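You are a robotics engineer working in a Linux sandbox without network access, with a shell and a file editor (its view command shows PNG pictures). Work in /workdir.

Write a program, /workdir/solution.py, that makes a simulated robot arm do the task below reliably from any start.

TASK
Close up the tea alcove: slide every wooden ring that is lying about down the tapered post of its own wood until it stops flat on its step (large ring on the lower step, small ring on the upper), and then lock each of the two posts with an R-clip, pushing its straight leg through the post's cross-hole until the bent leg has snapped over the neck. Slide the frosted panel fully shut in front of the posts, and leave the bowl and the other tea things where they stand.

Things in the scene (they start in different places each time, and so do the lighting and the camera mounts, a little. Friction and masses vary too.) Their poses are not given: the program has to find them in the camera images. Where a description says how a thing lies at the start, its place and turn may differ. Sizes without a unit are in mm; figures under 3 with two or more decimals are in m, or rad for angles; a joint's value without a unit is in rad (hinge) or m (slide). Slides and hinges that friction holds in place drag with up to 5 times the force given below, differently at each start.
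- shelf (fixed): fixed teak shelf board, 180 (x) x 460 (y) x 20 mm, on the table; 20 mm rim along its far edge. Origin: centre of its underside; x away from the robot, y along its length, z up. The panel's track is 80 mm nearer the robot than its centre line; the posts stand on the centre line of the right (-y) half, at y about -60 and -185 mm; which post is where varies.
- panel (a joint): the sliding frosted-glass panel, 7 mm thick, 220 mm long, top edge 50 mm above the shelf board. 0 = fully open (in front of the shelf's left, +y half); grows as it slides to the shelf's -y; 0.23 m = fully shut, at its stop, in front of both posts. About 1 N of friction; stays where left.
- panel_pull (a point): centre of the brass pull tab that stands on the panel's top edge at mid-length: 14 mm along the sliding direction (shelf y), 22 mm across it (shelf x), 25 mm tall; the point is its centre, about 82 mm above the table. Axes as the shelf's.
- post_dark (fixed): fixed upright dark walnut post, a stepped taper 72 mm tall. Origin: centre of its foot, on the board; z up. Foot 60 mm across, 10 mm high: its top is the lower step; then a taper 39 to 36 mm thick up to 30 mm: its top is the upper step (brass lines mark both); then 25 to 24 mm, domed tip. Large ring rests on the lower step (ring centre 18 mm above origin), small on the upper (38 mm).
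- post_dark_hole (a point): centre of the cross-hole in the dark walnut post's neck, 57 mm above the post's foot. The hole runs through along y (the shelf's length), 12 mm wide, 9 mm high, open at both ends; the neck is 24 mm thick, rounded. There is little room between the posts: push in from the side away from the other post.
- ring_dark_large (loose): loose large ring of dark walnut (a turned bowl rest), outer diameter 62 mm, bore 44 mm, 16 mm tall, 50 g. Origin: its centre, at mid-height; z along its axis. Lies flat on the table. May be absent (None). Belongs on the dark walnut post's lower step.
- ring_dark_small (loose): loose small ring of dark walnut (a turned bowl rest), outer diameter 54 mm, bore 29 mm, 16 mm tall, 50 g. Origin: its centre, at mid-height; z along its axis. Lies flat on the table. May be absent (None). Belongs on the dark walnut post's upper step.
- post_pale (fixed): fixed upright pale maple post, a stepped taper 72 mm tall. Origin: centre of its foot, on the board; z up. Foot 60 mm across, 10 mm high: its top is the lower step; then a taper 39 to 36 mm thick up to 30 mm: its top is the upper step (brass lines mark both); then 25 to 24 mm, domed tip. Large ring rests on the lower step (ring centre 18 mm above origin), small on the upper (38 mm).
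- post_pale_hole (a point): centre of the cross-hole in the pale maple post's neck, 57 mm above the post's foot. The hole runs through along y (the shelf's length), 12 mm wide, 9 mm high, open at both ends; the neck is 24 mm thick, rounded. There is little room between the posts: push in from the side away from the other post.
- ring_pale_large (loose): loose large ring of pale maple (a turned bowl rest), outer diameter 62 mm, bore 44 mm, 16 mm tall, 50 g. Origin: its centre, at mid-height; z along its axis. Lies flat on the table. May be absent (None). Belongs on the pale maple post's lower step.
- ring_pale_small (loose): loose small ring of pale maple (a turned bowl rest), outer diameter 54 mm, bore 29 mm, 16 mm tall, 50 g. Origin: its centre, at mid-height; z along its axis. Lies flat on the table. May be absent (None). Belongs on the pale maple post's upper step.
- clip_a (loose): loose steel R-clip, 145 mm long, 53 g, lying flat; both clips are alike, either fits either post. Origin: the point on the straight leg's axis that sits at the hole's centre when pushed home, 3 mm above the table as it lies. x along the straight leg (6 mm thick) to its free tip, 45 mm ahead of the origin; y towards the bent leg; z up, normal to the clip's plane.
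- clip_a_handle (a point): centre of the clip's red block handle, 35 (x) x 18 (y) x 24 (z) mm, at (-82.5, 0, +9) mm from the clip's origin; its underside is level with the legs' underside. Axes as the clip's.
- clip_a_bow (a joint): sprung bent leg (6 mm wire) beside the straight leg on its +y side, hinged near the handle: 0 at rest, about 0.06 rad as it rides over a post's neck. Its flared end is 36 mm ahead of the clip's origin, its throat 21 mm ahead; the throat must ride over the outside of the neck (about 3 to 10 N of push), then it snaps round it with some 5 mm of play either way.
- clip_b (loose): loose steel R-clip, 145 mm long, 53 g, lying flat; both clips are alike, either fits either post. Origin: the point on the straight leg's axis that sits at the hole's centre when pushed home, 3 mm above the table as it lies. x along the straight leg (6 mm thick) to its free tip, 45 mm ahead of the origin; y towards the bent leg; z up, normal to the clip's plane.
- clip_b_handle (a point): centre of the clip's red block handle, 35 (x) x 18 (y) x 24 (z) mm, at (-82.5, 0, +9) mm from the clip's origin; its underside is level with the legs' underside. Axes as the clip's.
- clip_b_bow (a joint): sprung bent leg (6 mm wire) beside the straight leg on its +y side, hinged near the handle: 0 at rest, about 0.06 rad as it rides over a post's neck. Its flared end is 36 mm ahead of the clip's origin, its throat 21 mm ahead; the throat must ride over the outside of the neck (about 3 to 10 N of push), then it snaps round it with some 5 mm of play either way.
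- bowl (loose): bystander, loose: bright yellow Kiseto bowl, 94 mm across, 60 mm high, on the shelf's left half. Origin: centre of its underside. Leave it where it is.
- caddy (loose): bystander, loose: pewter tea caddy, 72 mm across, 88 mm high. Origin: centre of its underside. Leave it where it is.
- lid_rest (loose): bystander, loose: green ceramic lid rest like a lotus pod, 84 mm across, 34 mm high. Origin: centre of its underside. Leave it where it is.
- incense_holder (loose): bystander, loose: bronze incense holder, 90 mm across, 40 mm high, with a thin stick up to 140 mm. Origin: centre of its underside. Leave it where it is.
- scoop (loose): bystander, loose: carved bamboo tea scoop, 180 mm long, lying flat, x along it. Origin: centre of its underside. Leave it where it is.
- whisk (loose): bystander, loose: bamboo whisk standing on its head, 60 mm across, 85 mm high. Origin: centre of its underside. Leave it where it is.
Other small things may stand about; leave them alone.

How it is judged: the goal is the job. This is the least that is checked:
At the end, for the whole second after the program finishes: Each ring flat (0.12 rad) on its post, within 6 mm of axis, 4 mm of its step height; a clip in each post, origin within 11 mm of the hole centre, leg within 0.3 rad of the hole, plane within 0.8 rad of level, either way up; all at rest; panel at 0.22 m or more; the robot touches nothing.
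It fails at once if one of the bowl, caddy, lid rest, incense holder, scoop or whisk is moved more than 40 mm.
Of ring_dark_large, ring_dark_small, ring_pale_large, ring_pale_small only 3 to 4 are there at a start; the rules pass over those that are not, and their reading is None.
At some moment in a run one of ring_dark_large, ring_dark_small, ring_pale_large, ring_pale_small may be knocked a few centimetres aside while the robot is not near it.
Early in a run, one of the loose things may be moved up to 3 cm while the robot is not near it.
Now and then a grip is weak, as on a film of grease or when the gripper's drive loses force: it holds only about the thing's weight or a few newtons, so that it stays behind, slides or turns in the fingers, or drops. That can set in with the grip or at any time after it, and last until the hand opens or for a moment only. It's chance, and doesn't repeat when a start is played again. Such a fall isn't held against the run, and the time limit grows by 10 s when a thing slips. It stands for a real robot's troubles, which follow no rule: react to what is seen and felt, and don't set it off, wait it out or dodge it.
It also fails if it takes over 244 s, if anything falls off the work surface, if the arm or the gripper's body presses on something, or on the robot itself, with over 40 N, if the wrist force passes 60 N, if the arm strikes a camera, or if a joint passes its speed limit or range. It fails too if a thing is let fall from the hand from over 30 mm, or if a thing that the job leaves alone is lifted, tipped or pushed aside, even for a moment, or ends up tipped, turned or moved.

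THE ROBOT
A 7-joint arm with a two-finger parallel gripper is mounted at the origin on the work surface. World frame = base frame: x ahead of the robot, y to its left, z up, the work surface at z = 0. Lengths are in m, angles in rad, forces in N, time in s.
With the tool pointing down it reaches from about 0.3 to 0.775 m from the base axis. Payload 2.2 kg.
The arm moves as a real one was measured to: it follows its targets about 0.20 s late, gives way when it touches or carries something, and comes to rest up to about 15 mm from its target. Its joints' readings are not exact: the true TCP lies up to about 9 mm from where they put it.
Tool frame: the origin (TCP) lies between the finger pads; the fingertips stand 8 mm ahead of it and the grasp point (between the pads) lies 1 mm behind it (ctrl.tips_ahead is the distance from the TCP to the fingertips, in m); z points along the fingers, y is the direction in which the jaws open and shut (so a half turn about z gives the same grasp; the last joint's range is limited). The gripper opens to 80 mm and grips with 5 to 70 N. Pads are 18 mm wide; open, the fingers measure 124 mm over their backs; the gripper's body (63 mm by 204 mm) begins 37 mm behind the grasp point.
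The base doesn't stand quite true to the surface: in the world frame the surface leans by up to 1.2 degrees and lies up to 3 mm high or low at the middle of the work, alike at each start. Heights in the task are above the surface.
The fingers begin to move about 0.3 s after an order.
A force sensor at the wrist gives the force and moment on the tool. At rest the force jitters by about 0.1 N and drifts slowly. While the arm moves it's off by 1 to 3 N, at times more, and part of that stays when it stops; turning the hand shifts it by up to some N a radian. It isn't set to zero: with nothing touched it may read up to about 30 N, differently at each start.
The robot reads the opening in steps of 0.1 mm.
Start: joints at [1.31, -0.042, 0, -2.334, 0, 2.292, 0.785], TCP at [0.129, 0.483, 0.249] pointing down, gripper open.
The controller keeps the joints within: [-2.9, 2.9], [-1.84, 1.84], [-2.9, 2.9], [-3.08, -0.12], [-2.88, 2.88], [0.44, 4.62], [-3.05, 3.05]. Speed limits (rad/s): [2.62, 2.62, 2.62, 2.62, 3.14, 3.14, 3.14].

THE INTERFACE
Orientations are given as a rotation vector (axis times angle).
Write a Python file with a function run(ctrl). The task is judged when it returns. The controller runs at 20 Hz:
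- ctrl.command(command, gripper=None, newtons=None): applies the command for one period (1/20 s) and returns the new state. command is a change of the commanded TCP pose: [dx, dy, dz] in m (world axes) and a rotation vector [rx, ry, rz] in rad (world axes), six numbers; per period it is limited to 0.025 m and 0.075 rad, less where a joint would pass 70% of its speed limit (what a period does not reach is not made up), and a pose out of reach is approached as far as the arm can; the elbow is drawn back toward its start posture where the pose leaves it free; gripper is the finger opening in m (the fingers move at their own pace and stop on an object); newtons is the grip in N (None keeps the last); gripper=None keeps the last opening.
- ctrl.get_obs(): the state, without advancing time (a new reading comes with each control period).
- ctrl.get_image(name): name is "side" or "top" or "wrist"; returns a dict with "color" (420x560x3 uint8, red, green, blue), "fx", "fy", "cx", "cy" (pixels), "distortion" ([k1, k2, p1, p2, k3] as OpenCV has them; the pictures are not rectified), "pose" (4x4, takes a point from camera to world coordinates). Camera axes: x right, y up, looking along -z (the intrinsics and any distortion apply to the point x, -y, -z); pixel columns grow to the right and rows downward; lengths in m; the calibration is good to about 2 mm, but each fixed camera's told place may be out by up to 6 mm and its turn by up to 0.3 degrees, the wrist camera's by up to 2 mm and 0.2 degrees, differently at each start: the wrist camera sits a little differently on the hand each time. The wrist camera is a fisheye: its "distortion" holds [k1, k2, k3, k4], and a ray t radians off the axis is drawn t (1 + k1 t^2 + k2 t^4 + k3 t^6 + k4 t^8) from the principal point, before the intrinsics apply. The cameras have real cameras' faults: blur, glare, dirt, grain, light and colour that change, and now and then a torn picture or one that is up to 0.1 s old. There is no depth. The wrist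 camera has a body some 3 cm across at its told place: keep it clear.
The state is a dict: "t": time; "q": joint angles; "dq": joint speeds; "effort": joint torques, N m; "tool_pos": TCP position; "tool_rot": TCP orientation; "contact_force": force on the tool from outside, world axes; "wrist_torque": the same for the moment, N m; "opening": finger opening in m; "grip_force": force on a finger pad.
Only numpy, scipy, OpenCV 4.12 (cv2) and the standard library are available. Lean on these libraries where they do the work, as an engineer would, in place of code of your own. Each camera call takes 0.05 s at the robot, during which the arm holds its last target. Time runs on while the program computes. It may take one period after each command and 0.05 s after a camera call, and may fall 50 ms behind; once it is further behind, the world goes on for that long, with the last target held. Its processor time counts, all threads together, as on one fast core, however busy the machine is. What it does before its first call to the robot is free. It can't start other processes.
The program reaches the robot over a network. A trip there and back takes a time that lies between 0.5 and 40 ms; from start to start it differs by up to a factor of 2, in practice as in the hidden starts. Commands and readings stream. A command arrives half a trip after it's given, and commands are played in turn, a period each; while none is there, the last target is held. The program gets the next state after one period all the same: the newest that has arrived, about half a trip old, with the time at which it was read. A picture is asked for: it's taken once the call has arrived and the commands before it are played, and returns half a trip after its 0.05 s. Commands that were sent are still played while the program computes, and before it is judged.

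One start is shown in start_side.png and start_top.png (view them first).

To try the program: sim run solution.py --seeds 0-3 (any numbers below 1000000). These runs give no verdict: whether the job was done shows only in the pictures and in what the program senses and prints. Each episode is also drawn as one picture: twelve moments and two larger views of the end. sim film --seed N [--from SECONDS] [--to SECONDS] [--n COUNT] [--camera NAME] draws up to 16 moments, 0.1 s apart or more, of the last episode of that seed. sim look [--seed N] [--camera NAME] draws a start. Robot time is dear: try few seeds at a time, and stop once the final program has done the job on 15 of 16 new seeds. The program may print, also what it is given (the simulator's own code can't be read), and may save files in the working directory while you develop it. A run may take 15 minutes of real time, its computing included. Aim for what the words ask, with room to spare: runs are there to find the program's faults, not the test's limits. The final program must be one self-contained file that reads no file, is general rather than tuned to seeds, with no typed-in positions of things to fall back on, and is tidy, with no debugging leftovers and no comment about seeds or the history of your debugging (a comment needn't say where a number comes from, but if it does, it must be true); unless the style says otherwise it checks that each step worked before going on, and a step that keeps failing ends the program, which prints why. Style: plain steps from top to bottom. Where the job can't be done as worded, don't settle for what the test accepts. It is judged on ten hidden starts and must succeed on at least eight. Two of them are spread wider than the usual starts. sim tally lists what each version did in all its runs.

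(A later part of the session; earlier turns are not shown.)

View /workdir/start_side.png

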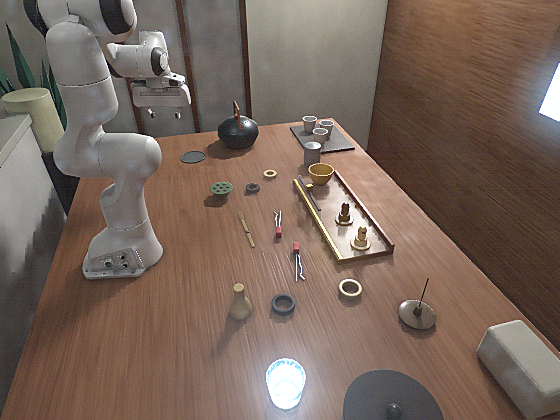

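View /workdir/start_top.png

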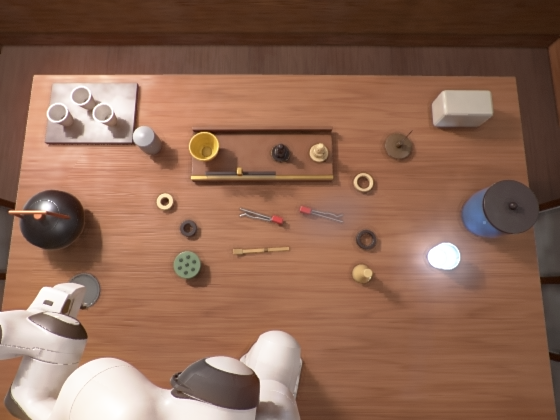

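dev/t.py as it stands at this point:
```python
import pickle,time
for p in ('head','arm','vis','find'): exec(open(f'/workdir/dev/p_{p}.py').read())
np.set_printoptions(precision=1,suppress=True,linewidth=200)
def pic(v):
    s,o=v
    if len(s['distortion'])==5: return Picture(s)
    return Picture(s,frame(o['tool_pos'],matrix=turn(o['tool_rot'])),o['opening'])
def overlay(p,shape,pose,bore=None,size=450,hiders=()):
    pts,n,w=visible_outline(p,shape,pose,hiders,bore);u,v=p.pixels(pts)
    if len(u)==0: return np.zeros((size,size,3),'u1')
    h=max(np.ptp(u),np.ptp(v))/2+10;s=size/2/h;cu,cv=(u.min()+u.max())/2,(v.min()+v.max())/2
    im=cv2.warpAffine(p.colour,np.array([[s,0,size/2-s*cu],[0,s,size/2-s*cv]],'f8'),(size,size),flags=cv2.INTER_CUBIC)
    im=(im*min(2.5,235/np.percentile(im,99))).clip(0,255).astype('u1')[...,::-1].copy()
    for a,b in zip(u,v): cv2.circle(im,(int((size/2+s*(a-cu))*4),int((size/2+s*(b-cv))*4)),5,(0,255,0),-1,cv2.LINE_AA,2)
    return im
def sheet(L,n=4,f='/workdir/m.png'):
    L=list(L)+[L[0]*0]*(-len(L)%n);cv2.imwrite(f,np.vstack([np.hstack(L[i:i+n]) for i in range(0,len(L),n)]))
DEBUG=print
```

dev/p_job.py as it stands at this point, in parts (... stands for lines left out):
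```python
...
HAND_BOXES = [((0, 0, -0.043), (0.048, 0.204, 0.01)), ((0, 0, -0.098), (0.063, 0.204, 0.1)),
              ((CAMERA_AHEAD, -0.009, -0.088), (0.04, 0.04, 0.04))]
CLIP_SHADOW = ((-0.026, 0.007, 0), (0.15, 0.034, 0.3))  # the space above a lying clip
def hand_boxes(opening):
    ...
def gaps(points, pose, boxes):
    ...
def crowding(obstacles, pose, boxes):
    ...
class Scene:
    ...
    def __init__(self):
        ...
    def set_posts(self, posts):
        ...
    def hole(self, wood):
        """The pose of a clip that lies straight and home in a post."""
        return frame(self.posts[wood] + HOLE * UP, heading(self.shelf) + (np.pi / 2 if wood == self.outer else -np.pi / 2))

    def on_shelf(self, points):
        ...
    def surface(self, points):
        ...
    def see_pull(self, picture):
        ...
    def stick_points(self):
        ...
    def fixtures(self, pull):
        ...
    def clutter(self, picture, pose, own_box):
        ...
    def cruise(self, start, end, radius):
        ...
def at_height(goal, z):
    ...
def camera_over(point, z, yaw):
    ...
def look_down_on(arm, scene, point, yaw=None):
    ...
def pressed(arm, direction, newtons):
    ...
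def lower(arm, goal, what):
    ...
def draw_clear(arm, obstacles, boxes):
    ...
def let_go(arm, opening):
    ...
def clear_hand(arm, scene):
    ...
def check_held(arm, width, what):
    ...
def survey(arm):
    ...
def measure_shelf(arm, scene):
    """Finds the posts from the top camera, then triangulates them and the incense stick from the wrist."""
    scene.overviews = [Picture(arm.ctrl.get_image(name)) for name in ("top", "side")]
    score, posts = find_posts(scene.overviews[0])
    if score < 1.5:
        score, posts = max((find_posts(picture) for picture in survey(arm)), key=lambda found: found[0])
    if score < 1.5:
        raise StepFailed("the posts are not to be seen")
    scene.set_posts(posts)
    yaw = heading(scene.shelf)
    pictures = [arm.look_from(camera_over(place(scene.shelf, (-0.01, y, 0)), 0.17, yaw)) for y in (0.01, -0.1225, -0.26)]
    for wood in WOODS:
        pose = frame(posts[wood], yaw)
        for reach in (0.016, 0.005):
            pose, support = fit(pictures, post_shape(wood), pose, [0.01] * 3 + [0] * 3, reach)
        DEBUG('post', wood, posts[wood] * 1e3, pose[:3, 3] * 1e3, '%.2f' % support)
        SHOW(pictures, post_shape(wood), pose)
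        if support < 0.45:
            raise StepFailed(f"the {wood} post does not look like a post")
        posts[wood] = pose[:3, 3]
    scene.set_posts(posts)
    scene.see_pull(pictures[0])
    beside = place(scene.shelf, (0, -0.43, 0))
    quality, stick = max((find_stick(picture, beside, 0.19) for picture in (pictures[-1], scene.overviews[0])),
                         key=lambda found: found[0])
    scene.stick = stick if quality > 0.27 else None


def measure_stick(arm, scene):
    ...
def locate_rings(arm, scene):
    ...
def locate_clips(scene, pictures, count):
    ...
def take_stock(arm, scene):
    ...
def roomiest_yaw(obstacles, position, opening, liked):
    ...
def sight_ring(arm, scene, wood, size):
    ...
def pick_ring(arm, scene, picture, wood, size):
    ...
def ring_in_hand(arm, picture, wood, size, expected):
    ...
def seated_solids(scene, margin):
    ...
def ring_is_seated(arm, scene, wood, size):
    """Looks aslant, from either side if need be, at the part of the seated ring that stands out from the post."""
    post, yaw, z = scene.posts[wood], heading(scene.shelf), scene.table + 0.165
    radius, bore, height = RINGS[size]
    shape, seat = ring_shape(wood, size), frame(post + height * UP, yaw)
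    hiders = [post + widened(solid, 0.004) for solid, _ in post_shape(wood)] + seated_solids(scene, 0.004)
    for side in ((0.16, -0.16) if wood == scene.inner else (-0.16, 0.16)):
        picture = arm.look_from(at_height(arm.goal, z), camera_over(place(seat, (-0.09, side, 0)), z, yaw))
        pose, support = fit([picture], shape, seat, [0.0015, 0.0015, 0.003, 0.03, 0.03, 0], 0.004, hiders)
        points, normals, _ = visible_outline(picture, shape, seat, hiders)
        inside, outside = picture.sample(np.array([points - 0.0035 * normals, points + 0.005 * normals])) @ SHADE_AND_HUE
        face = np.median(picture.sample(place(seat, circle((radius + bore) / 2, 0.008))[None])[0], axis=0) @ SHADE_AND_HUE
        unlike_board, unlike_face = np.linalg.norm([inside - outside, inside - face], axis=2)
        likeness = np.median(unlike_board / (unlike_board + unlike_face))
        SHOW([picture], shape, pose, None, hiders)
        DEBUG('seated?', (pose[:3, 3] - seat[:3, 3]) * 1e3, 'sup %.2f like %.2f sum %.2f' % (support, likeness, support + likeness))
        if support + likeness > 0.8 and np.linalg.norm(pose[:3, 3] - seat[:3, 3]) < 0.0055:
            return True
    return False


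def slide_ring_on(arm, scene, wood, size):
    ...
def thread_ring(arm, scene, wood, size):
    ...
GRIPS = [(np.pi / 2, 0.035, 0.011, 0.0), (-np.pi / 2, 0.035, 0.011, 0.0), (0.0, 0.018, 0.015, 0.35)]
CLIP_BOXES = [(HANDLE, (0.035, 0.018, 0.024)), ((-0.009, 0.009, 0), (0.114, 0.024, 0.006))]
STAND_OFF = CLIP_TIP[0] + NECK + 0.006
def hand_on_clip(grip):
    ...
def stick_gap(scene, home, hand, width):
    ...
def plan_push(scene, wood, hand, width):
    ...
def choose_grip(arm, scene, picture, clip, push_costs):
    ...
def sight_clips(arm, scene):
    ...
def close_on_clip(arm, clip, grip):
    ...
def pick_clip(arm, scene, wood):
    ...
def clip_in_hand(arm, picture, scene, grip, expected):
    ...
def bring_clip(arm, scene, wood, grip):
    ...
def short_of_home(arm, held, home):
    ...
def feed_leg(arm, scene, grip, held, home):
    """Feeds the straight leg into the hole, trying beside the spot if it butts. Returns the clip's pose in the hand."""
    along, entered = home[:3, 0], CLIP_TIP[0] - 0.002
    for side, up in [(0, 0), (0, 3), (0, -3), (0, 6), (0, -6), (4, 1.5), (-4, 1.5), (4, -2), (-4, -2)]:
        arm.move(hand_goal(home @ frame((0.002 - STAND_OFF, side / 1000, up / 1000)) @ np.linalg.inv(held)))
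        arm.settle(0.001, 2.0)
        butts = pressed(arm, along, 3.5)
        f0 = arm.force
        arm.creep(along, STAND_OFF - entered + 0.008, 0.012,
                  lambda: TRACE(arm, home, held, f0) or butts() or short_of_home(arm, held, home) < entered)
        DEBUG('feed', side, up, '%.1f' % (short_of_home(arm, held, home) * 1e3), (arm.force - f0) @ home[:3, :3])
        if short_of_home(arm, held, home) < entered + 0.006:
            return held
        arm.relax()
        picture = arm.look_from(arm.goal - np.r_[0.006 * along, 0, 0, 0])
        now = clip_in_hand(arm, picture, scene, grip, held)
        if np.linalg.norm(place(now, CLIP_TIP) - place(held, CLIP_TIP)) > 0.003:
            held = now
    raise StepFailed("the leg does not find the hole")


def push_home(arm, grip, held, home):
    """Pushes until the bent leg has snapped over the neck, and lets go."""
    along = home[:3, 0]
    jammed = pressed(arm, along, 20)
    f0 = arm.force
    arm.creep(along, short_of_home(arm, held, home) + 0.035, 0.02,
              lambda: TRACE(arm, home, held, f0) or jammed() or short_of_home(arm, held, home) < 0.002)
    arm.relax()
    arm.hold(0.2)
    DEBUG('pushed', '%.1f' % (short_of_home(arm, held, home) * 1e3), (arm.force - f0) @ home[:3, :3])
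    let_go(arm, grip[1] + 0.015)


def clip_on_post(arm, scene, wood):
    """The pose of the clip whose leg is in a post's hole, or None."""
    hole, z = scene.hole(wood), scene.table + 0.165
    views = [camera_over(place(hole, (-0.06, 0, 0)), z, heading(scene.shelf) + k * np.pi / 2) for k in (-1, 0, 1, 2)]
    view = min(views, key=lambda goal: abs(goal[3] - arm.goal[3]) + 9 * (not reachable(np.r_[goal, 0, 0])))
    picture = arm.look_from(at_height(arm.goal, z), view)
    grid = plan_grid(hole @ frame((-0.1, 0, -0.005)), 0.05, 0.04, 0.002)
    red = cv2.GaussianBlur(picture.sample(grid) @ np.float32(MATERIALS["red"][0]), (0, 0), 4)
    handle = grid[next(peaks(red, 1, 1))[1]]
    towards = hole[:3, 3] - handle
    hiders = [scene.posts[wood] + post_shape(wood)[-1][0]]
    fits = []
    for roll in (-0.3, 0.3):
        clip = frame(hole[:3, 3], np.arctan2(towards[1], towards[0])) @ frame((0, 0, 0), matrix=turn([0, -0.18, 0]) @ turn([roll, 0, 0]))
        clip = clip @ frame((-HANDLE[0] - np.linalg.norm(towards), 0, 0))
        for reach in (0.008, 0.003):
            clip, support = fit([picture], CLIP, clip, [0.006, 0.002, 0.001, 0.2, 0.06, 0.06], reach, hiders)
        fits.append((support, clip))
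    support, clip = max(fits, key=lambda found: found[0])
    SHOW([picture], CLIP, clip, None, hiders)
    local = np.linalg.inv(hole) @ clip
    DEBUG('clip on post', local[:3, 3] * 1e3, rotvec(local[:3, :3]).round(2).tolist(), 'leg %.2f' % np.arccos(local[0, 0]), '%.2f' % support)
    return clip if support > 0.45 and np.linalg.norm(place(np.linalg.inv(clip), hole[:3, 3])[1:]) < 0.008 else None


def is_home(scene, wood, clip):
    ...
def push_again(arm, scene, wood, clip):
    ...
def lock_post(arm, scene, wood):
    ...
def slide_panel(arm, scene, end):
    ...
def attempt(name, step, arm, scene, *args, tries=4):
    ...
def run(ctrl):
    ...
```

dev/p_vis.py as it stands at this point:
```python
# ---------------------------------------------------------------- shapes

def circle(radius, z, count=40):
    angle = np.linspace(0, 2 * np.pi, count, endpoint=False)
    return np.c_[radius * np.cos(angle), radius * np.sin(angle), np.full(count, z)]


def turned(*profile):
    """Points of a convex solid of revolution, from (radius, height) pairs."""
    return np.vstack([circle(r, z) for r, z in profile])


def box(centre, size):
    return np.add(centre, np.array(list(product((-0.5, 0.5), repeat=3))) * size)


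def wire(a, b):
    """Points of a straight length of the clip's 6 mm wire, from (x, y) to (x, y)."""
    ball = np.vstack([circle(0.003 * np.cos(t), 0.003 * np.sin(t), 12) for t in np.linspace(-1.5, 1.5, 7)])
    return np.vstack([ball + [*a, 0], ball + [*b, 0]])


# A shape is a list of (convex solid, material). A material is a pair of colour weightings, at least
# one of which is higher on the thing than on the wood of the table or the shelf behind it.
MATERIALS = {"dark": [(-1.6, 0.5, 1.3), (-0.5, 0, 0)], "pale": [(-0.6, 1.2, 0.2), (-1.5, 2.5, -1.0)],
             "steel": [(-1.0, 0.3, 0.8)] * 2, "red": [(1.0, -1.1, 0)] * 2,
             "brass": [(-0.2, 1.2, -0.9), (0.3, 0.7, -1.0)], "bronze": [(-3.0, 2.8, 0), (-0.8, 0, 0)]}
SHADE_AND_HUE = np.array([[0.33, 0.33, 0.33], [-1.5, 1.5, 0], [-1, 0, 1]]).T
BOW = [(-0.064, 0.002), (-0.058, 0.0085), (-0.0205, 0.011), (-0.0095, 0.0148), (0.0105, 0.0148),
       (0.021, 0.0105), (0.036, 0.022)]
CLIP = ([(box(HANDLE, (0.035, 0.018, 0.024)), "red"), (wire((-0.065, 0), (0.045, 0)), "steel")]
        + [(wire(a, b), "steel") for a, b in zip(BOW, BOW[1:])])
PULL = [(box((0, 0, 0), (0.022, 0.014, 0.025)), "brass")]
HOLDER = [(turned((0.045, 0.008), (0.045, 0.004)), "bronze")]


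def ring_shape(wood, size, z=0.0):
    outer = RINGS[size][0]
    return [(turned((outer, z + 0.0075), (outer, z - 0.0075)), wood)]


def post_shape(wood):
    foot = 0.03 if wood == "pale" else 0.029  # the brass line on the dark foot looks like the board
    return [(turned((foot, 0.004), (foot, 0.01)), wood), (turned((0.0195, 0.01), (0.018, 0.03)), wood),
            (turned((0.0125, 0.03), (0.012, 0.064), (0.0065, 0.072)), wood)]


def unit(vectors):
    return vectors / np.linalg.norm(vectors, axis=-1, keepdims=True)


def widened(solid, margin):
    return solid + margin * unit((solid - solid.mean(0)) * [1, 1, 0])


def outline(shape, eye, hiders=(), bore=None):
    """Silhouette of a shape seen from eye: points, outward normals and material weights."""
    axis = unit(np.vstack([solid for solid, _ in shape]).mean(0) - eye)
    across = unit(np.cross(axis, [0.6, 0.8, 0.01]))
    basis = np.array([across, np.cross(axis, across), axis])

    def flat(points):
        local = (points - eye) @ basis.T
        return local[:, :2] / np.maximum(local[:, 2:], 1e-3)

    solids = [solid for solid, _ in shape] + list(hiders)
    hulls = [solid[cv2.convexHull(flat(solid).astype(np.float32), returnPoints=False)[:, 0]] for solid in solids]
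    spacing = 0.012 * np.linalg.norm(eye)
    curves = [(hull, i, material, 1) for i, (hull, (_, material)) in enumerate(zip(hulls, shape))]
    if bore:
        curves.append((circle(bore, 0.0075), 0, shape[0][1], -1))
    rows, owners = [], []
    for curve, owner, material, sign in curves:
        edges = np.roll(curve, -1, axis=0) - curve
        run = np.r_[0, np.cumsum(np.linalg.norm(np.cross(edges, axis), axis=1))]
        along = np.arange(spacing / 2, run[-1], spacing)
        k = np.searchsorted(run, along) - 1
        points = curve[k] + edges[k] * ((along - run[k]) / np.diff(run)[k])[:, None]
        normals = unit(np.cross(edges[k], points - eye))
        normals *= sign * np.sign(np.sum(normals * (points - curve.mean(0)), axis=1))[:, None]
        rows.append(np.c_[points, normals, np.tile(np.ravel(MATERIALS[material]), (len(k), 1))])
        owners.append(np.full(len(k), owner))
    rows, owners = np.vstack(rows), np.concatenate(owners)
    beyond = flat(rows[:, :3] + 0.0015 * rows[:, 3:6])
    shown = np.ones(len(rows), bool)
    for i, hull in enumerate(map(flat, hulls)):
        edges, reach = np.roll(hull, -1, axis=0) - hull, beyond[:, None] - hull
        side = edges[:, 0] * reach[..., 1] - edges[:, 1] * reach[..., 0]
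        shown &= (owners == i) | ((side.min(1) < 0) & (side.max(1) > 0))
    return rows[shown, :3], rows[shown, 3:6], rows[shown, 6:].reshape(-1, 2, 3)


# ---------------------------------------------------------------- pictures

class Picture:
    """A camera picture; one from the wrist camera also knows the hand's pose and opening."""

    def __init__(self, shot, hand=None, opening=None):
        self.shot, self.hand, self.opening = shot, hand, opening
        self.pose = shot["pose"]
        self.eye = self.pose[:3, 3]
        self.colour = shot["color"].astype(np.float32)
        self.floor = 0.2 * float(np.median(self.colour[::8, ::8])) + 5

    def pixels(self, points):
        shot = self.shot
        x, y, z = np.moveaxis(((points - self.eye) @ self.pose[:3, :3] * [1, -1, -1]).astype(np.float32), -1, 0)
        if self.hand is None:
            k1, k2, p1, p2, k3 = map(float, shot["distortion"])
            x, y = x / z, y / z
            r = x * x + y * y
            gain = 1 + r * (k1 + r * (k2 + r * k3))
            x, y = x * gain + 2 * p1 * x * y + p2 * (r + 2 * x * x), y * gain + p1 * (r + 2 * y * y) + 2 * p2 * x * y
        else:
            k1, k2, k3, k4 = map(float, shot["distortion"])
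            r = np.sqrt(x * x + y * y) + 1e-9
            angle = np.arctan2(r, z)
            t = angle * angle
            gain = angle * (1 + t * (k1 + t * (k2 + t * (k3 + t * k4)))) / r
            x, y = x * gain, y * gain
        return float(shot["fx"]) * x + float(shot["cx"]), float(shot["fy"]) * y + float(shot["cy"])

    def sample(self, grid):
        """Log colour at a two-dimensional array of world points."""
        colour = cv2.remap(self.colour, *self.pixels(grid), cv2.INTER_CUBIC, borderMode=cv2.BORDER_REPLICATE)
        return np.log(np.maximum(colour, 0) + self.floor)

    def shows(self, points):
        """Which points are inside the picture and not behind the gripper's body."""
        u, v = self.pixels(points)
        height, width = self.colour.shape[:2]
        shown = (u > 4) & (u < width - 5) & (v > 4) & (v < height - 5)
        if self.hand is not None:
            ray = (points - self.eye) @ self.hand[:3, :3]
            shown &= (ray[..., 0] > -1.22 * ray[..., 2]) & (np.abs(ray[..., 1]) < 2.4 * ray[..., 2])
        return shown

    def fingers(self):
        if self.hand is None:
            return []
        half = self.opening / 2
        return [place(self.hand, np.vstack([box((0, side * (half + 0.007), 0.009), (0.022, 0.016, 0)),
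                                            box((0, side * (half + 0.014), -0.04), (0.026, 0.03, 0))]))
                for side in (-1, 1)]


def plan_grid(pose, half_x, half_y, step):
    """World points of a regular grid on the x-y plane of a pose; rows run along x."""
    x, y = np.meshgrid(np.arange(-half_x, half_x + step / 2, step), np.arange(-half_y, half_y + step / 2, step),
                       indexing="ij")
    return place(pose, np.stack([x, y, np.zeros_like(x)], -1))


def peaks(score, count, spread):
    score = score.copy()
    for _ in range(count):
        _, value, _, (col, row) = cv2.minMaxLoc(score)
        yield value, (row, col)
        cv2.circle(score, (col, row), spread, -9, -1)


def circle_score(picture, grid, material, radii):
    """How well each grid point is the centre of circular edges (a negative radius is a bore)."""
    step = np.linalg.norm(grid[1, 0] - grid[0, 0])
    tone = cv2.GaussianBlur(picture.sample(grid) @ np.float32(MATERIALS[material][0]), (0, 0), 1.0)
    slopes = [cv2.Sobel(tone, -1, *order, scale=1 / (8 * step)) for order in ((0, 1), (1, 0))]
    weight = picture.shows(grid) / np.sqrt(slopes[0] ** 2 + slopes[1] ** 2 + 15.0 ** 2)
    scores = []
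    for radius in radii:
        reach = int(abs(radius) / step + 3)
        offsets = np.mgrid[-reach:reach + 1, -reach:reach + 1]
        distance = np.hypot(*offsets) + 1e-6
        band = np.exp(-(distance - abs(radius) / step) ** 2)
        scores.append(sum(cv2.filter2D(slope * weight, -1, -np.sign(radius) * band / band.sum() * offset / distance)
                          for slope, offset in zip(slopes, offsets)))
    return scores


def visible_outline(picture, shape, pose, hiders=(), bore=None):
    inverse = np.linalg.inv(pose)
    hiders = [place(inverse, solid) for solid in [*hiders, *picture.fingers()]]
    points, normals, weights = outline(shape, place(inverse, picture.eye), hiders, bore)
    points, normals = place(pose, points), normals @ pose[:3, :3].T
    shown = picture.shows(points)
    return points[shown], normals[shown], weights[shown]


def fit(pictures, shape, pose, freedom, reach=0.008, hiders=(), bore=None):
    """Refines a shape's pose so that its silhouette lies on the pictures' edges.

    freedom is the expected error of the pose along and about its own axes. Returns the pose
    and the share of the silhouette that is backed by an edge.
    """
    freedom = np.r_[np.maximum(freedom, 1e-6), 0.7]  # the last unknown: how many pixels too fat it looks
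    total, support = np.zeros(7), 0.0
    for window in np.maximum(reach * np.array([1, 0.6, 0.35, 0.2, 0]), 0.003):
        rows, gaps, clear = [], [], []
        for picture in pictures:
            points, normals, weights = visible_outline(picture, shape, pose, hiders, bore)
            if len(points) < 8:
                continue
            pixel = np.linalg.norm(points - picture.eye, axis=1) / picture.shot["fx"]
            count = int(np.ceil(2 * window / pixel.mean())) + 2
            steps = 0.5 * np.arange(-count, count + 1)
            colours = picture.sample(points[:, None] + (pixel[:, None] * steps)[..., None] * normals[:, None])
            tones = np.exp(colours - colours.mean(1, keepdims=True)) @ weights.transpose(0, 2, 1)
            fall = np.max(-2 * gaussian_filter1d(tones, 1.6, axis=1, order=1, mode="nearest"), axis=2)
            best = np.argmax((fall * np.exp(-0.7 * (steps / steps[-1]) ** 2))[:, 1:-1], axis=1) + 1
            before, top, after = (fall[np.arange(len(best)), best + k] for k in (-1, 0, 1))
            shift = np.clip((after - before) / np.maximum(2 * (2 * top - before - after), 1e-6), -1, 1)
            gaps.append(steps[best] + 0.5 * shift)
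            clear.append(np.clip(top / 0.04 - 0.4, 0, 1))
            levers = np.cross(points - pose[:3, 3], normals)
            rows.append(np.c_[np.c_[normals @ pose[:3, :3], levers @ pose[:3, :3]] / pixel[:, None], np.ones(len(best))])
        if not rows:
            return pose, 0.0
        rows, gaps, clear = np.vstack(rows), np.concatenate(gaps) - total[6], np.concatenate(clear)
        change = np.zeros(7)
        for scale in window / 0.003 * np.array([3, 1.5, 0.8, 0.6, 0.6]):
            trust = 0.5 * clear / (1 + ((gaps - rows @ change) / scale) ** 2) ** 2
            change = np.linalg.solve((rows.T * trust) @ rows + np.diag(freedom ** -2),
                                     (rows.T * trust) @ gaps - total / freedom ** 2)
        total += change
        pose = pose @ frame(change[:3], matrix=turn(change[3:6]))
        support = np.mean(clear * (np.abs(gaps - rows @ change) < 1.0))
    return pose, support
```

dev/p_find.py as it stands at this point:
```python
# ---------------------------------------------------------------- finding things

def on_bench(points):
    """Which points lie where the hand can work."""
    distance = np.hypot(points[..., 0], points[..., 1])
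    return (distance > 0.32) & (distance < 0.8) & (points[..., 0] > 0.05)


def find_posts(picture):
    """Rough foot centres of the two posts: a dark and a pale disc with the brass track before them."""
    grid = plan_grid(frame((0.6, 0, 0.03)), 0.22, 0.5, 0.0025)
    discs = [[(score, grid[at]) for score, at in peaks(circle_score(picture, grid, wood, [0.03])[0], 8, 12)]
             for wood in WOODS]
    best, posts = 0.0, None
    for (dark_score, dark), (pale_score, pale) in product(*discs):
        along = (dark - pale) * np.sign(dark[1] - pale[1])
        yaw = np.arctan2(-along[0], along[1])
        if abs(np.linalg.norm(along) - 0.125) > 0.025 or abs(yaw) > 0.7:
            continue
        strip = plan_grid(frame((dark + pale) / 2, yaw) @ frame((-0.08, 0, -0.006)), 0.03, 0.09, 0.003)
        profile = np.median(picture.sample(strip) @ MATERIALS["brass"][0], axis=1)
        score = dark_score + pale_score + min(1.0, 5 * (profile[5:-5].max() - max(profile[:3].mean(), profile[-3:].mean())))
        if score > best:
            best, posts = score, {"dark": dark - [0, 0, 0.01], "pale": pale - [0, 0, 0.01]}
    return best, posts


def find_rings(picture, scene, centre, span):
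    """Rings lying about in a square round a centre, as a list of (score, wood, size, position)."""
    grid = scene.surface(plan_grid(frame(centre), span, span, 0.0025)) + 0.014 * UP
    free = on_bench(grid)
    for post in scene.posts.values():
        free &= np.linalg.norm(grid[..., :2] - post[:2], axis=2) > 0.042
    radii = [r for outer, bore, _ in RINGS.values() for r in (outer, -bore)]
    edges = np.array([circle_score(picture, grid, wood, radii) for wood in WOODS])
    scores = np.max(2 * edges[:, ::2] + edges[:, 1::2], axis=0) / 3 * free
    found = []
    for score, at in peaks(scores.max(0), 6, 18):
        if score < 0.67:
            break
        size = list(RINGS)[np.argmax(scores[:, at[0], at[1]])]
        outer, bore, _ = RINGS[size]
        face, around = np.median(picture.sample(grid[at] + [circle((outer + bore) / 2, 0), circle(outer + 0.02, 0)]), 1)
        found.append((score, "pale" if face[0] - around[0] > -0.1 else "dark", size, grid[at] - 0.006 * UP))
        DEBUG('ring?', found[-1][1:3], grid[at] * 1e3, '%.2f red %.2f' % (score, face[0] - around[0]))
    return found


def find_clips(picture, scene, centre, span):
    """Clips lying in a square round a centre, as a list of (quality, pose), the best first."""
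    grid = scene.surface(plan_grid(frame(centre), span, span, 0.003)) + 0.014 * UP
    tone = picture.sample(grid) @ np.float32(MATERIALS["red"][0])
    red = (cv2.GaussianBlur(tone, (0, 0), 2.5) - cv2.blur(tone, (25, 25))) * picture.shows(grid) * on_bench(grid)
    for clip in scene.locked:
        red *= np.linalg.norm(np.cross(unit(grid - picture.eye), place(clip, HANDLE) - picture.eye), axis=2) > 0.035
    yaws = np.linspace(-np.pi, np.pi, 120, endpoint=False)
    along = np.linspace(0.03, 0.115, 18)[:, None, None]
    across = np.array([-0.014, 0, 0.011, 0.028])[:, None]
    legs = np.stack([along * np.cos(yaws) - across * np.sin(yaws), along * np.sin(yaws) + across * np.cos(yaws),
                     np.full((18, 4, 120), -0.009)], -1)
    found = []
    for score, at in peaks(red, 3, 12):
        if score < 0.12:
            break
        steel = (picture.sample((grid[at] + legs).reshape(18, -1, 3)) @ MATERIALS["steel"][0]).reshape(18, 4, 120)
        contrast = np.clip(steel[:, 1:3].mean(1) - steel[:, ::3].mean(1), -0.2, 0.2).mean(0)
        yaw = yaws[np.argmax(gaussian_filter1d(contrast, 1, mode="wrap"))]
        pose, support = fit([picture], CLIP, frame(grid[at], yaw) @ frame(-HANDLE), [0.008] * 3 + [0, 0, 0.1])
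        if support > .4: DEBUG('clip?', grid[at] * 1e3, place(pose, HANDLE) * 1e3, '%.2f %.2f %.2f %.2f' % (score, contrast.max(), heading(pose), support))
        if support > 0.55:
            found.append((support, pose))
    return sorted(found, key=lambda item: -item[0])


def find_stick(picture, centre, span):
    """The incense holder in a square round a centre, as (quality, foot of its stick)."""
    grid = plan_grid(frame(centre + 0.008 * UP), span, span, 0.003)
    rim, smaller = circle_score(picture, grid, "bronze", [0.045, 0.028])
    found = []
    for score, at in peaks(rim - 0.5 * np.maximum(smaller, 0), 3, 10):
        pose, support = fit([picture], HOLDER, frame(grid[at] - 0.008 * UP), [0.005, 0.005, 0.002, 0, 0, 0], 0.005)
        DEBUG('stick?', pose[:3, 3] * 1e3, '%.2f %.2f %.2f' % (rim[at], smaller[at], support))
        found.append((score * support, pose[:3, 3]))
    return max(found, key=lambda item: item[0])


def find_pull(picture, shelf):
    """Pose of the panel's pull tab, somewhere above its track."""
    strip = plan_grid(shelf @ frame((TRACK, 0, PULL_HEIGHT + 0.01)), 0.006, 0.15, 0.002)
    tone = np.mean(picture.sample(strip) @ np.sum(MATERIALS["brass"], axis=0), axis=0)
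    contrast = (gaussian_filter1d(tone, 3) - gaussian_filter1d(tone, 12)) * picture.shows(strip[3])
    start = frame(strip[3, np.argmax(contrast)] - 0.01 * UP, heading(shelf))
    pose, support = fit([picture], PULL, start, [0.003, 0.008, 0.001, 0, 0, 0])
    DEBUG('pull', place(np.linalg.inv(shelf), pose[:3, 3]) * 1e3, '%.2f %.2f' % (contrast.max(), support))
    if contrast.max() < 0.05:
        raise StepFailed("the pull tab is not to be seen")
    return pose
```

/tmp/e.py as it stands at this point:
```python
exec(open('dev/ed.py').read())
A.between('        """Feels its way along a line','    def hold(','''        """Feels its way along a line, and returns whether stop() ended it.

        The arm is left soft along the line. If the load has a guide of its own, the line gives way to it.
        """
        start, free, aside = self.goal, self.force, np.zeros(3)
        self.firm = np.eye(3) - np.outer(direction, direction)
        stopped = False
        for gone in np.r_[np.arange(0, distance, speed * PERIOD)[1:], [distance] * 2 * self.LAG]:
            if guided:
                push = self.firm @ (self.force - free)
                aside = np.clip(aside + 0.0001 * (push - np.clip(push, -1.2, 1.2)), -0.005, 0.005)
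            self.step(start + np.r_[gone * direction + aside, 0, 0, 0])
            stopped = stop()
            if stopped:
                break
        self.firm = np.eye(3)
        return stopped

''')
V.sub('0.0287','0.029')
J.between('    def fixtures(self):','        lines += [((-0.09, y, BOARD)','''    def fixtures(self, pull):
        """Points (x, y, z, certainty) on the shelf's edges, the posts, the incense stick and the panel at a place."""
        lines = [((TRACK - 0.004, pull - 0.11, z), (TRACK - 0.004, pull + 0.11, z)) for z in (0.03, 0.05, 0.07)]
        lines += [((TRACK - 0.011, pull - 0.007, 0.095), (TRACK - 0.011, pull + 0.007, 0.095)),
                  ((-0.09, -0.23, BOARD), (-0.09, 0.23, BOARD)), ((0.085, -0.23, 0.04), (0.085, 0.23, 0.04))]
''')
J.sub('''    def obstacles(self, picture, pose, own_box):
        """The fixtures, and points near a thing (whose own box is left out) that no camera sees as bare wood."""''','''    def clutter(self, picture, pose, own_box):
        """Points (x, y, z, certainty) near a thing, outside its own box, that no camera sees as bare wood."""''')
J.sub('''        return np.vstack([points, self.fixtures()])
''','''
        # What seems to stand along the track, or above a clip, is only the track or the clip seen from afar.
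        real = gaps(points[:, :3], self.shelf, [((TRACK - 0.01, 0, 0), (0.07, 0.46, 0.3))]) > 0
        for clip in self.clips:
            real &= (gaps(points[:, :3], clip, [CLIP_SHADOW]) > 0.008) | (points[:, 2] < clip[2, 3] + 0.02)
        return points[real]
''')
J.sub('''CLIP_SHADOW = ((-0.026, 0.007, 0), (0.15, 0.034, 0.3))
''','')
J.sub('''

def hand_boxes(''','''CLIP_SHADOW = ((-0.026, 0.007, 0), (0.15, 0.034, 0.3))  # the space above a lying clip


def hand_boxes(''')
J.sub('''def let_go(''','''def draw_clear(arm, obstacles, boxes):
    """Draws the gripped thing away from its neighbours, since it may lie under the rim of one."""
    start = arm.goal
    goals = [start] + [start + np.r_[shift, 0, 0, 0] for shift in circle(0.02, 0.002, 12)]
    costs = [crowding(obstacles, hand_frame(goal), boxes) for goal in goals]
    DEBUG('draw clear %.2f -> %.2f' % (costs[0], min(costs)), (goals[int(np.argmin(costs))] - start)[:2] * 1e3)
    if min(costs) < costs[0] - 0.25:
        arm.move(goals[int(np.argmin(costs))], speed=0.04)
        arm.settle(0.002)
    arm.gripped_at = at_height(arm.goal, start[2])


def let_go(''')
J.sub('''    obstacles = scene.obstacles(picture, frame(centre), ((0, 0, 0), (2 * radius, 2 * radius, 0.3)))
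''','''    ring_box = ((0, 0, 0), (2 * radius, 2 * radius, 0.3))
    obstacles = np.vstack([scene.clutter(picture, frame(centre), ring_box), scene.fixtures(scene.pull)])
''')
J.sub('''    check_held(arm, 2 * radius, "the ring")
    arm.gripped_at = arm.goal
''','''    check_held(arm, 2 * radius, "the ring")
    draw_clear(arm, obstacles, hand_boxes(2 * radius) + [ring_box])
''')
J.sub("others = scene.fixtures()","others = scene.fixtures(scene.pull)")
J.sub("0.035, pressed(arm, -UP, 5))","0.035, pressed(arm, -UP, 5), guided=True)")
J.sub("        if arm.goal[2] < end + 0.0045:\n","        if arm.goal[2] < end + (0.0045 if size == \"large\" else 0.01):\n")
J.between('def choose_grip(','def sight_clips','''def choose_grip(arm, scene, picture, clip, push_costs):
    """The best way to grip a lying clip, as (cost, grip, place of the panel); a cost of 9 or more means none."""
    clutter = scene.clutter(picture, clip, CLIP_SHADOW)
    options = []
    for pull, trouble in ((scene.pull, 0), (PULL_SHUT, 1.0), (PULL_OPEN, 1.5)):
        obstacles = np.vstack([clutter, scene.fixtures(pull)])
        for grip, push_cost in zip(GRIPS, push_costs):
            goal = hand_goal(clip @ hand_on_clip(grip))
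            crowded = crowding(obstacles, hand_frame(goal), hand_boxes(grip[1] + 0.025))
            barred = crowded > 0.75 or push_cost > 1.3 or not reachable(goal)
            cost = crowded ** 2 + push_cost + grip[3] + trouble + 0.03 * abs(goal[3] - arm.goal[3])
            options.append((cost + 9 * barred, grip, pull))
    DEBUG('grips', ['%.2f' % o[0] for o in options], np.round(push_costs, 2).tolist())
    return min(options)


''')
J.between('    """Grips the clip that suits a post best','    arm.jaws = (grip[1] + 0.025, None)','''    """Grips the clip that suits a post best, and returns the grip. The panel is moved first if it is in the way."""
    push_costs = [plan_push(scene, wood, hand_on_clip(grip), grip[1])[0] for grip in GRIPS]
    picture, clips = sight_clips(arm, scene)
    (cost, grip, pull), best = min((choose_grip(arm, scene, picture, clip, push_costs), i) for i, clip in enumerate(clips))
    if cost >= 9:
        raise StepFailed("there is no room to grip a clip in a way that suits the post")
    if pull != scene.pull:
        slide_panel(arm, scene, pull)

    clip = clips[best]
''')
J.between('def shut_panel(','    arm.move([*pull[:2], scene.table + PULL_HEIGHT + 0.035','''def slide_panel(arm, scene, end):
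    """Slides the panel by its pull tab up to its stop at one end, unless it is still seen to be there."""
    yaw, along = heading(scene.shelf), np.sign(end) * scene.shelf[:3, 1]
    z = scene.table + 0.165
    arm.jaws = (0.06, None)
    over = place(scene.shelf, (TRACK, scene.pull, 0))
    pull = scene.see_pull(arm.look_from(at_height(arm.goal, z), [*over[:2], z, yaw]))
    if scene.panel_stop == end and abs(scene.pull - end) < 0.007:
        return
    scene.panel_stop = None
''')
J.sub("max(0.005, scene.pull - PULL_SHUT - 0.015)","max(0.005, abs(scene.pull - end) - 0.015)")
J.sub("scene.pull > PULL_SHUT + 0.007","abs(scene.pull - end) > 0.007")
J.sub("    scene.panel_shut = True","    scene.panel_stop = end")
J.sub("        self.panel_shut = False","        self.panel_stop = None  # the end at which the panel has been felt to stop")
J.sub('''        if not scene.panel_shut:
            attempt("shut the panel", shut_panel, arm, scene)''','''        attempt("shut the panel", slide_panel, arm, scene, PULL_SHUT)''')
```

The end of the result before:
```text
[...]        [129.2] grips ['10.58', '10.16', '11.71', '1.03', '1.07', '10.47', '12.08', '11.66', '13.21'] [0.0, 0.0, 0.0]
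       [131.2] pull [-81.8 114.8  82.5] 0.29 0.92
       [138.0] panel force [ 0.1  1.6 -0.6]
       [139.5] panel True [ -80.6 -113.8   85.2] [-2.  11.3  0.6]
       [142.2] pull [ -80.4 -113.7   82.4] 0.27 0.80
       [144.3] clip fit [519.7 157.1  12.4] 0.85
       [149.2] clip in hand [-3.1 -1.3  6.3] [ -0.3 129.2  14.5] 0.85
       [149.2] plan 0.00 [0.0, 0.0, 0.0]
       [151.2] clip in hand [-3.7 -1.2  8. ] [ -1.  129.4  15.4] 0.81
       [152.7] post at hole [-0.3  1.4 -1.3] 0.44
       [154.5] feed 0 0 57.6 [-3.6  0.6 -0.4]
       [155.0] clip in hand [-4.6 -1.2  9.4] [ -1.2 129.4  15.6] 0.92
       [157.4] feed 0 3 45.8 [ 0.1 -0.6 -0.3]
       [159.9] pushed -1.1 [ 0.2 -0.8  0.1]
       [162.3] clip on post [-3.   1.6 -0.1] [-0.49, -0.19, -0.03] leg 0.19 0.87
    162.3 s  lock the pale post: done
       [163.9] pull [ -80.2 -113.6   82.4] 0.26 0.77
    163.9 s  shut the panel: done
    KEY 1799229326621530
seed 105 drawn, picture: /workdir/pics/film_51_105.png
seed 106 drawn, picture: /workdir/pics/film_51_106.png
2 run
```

```bash
cd /workdir; sim tally | tail -3; cat > dev/build.py <<'E'
import re,ast
s=''
for p in ('head','arm','vis','find','job'): s+=open(f'/workdir/dev/p_{p}.py').read().strip('\n')+'\n\n\n'
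s=s.replace('TRACE(arm, home, held, f0) or ','')
s='\n'.join(l for l in s.split('\n') if not re.match(r'\s*(DEBUG\(|SHOW\(|f0 = |if support > \.4: DEBUG)',l))
s=s.rstrip('\n')+'\n'
ast.parse(s);open('/workdir/solution.py','w').write(s)
E
python3 dev/build.py; grep -nE "DEBUG|SHOW|TRACE|f0" solution.py; python3 -m pyflakes solution.py; awk 'length>120{print FILENAME": "FNR": "length}' solution.py; wc solution.py
```

View /workdir/pics/film_51_106.png

```text
version 9, dev/trial.py: 8 runs, on seeds 100-107; peak wrist force 16 N, highest fall 7 mm, largest shift of a thing to be left alone 8 mm
version 10, dev/trial.py: 2 runs, on seeds 105-106; peak wrist force 14 N, highest fall 6 mm, largest shift of a thing to be left alone 0 mm
The program as it stands hasn't run.
solution.py:1198:5: local variable 'local' is assigned to but never used
solution.py: 485: 121
solution.py: 521: 124
solution.py: 649: 123
solution.py: 799: 121
solution.py: 937: 121
solution.py: 938: 122
solution.py: 1087: 123
solution.py: 1192: 137
 1301  7989 62982 solution.py
```

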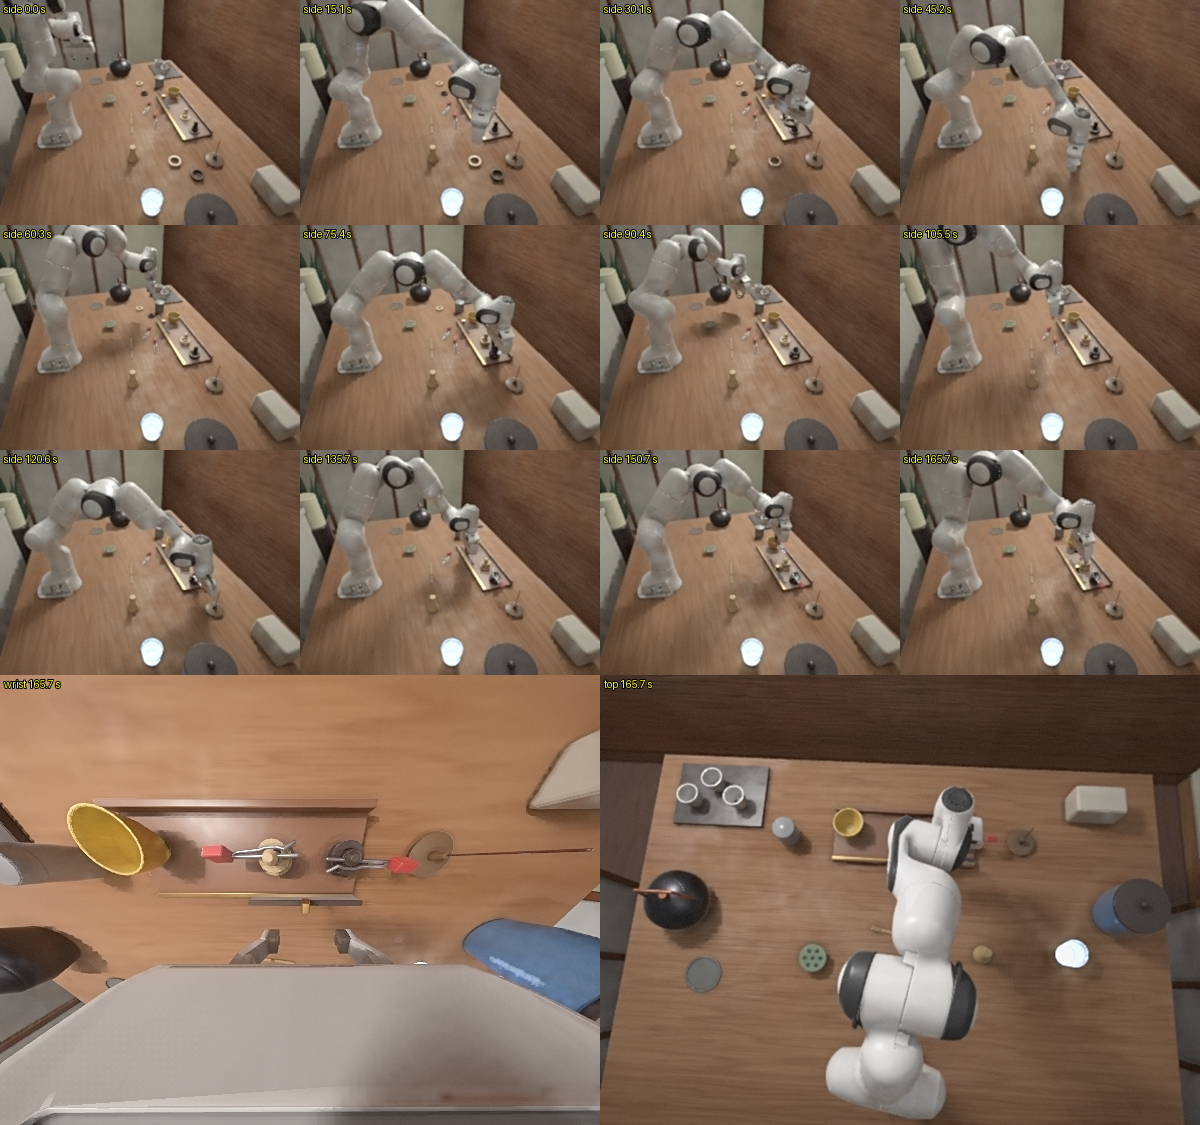

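```bash
cd /workdir; cat > /tmp/e.py <<'E'
exec(open('dev/ed.py').read())
V.sub('''            rows.append(np.c_[np.c_[normals @ pose[:3, :3], levers @ pose[:3, :3]] / pixel[:, None], np.ones(len(best))])
''','''            slopes = np.c_[normals @ pose[:3, :3], levers @ pose[:3, :3]] / pixel[:, None]
            rows.append(np.c_[slopes, np.ones(len(best))])
''')
D.sub('''        score = dark_score + pale_score + min(1.0, 5 * (profile[5:-5].max() - max(profile[:3].mean(), profile[-3:].mean())))
''','''        track = profile[5:-5].max() - max(profile[:3].mean(), profile[-3:].mean())
        score = dark_score + pale_score + min(1.0, 5 * track)
''')
J.sub('''        return frame(self.posts[wood] + HOLE * UP, heading(self.shelf) + (np.pi / 2 if wood == self.outer else -np.pi / 2))
''','''        inwards = np.pi / 2 if wood == self.outer else -np.pi / 2
        return frame(self.posts[wood] + HOLE * UP, heading(self.shelf) + inwards)
''')
J.sub('''    pictures = [arm.look_from(camera_over(place(scene.shelf, (-0.01, y, 0)), 0.17, yaw)) for y in (0.01, -0.1225, -0.26)]
''','''    pictures = [arm.look_from(camera_over(place(scene.shelf, (-0.01, y, 0)), 0.17, yaw))
                for y in (0.01, -0.1225, -0.26)]
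''')
J.between('        inside, outside = picture.sample(','        unlike_board, unlike_face','''        astride = np.array([points - 0.0035 * normals, points + 0.005 * normals])
        inside, outside = picture.sample(astride) @ SHADE_AND_HUE
        top = place(seat, circle((radius + bore) / 2, 0.008))
        face = np.median(picture.sample(top[None])[0], axis=0) @ SHADE_AND_HUE
''')
J.sub('''    (cost, grip, pull), best = min((choose_grip(arm, scene, picture, clip, push_costs), i) for i, clip in enumerate(clips))
''','''    choices = [choose_grip(arm, scene, picture, clip, push_costs) for clip in clips]
    (cost, grip, pull), clip = min(zip(choices, clips), key=lambda choice: choice[0])
''')
J.sub("    clip = clips[best]\n","")
J.between('        clip = frame(hole[:3, 3], np.arctan2(towards','        for reach in (0.008, 0.003)','''        hanging = Rotation.from_euler("xyz", (roll, -0.18, np.arctan2(towards[1], towards[0]))).as_matrix()
        clip = frame(hole[:3, 3], matrix=hanging) @ frame((-HANDLE[0] - np.linalg.norm(towards), 0, 0))
''')
J.sub("    local = np.linalg.inv(hole) @ clip\n    DEBUG('clip on post', local[:3, 3]","    DEBUG('clip on post', (local := np.linalg.inv(hole) @ clip)[:3, 3]")
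E
python3 /tmp/e.py; python3 dev/build.py; python3 -m pyflakes solution.py; awk 'length>120{print FILENAME": "FNR": "length}' solution.py; sim run solution.py --seeds 200-203 2>&1 | tee -a final.log; sim tally | tail -2
```

```text
seed 200: ran (160.77 s, 0.62 s of it while the program computed)
  peaks (forces smoothed over 0.04 s; joint_speed as a share of its limit): {'wrist_N': 13.17, 'joint_speed': 0.56}
  printed:
      5.5 s  measure the shelf: done
     15.1 s  find the rings and clips: done
     37.1 s  thread the large dark ring: done
     56.5 s  thread the large pale ring: done
     75.3 s  thread the small dark ring: done
     95.9 s  thread the small pale ring: done
     97.9 s  measure the incense stick: done
    120.8 s  lock the pale post: done
    144.5 s  lock the dark post: done
    159.1 s  shut the panel: done
seed 201: ran (159.23 s, 0.53 s of it while the program computed)
  peaks (forces smoothed over 0.04 s; joint_speed as a share of its limit): {'wrist_N': 12.61, 'joint_speed': 0.54}
  printed:
      6.3 s  measure the shelf: done
     12.8 s  find the rings and clips: done
     32.5 s  thread the large dark ring: done
     56.8 s  thread the large pale ring: done
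     75.7 s  thread the small dark ring: done
     95.0 s  thread the small pale ring: done
     96.7 s  measure the incense stick: done
    119.3 s  lock the pale post: done
    144.8 s  lock the dark post: done
    157.5 s  shut the panel: done
seed 202: ran (148.69 s, 0.5 s of it while the program computed)
  peaks (forces smoothed over 0.04 s; joint_speed as a share of its limit): {'wrist_N': 12.35, 'joint_speed': 0.57}
  printed:
      6.1 s  measure the shelf: done
     12.8 s  find the rings and clips: done
     31.9 s  thread the large dark ring: done
     41.5 s  thread the small dark ring: the ring is not in the fingers
     60.9 s  thread the small dark ring: done
     80.6 s  thread the small pale ring: done
     82.7 s  measure the incense stick: done
    105.2 s  lock the pale post: done
    114.4 s  lock the dark post: the clip is not in the fingers
    135.2 s  lock the dark post: done
    147.0 s  shut the panel: done
seed 203: ran (139.18 s, 0.52 s of it while the program computed)
  peaks (forces smoothed over 0.04 s; joint_speed as a share of its limit): {'wrist_N': 12.69, 'joint_speed': 0.52}
  printed:
      6.1 s  measure the shelf: done
     12.8 s  find the rings and clips: done
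     33.7 s  thread the large dark ring: done
     54.3 s  thread the small dark ring: done
     76.1 s  thread the small pale ring: done
     77.9 s  measure the incense stick: done
     99.2 s  lock the pale post: done
    122.2 s  lock the dark post: done
    137.5 s  shut the panel: done
seed 200 drawn, picture: /workdir/pics/film_55_200.png
seed 201 drawn, picture: /workdir/pics/film_55_201.png
seed 202 drawn, picture: /workdir/pics/film_55_202.png
seed 203 drawn, picture: /workdir/pics/film_55_203.png
4 run
version 10, dev/trial.py: 2 runs, on seeds 105-106; peak wrist force 14 N, highest fall 6 mm, largest shift of a thing to be left alone 0 mm
version 11, solution.py as it stands: 4 runs, on seeds 200-203; peak wrist force 13 N, highest fall 7 mm, largest shift of a thing to be left alone 0 mm
```

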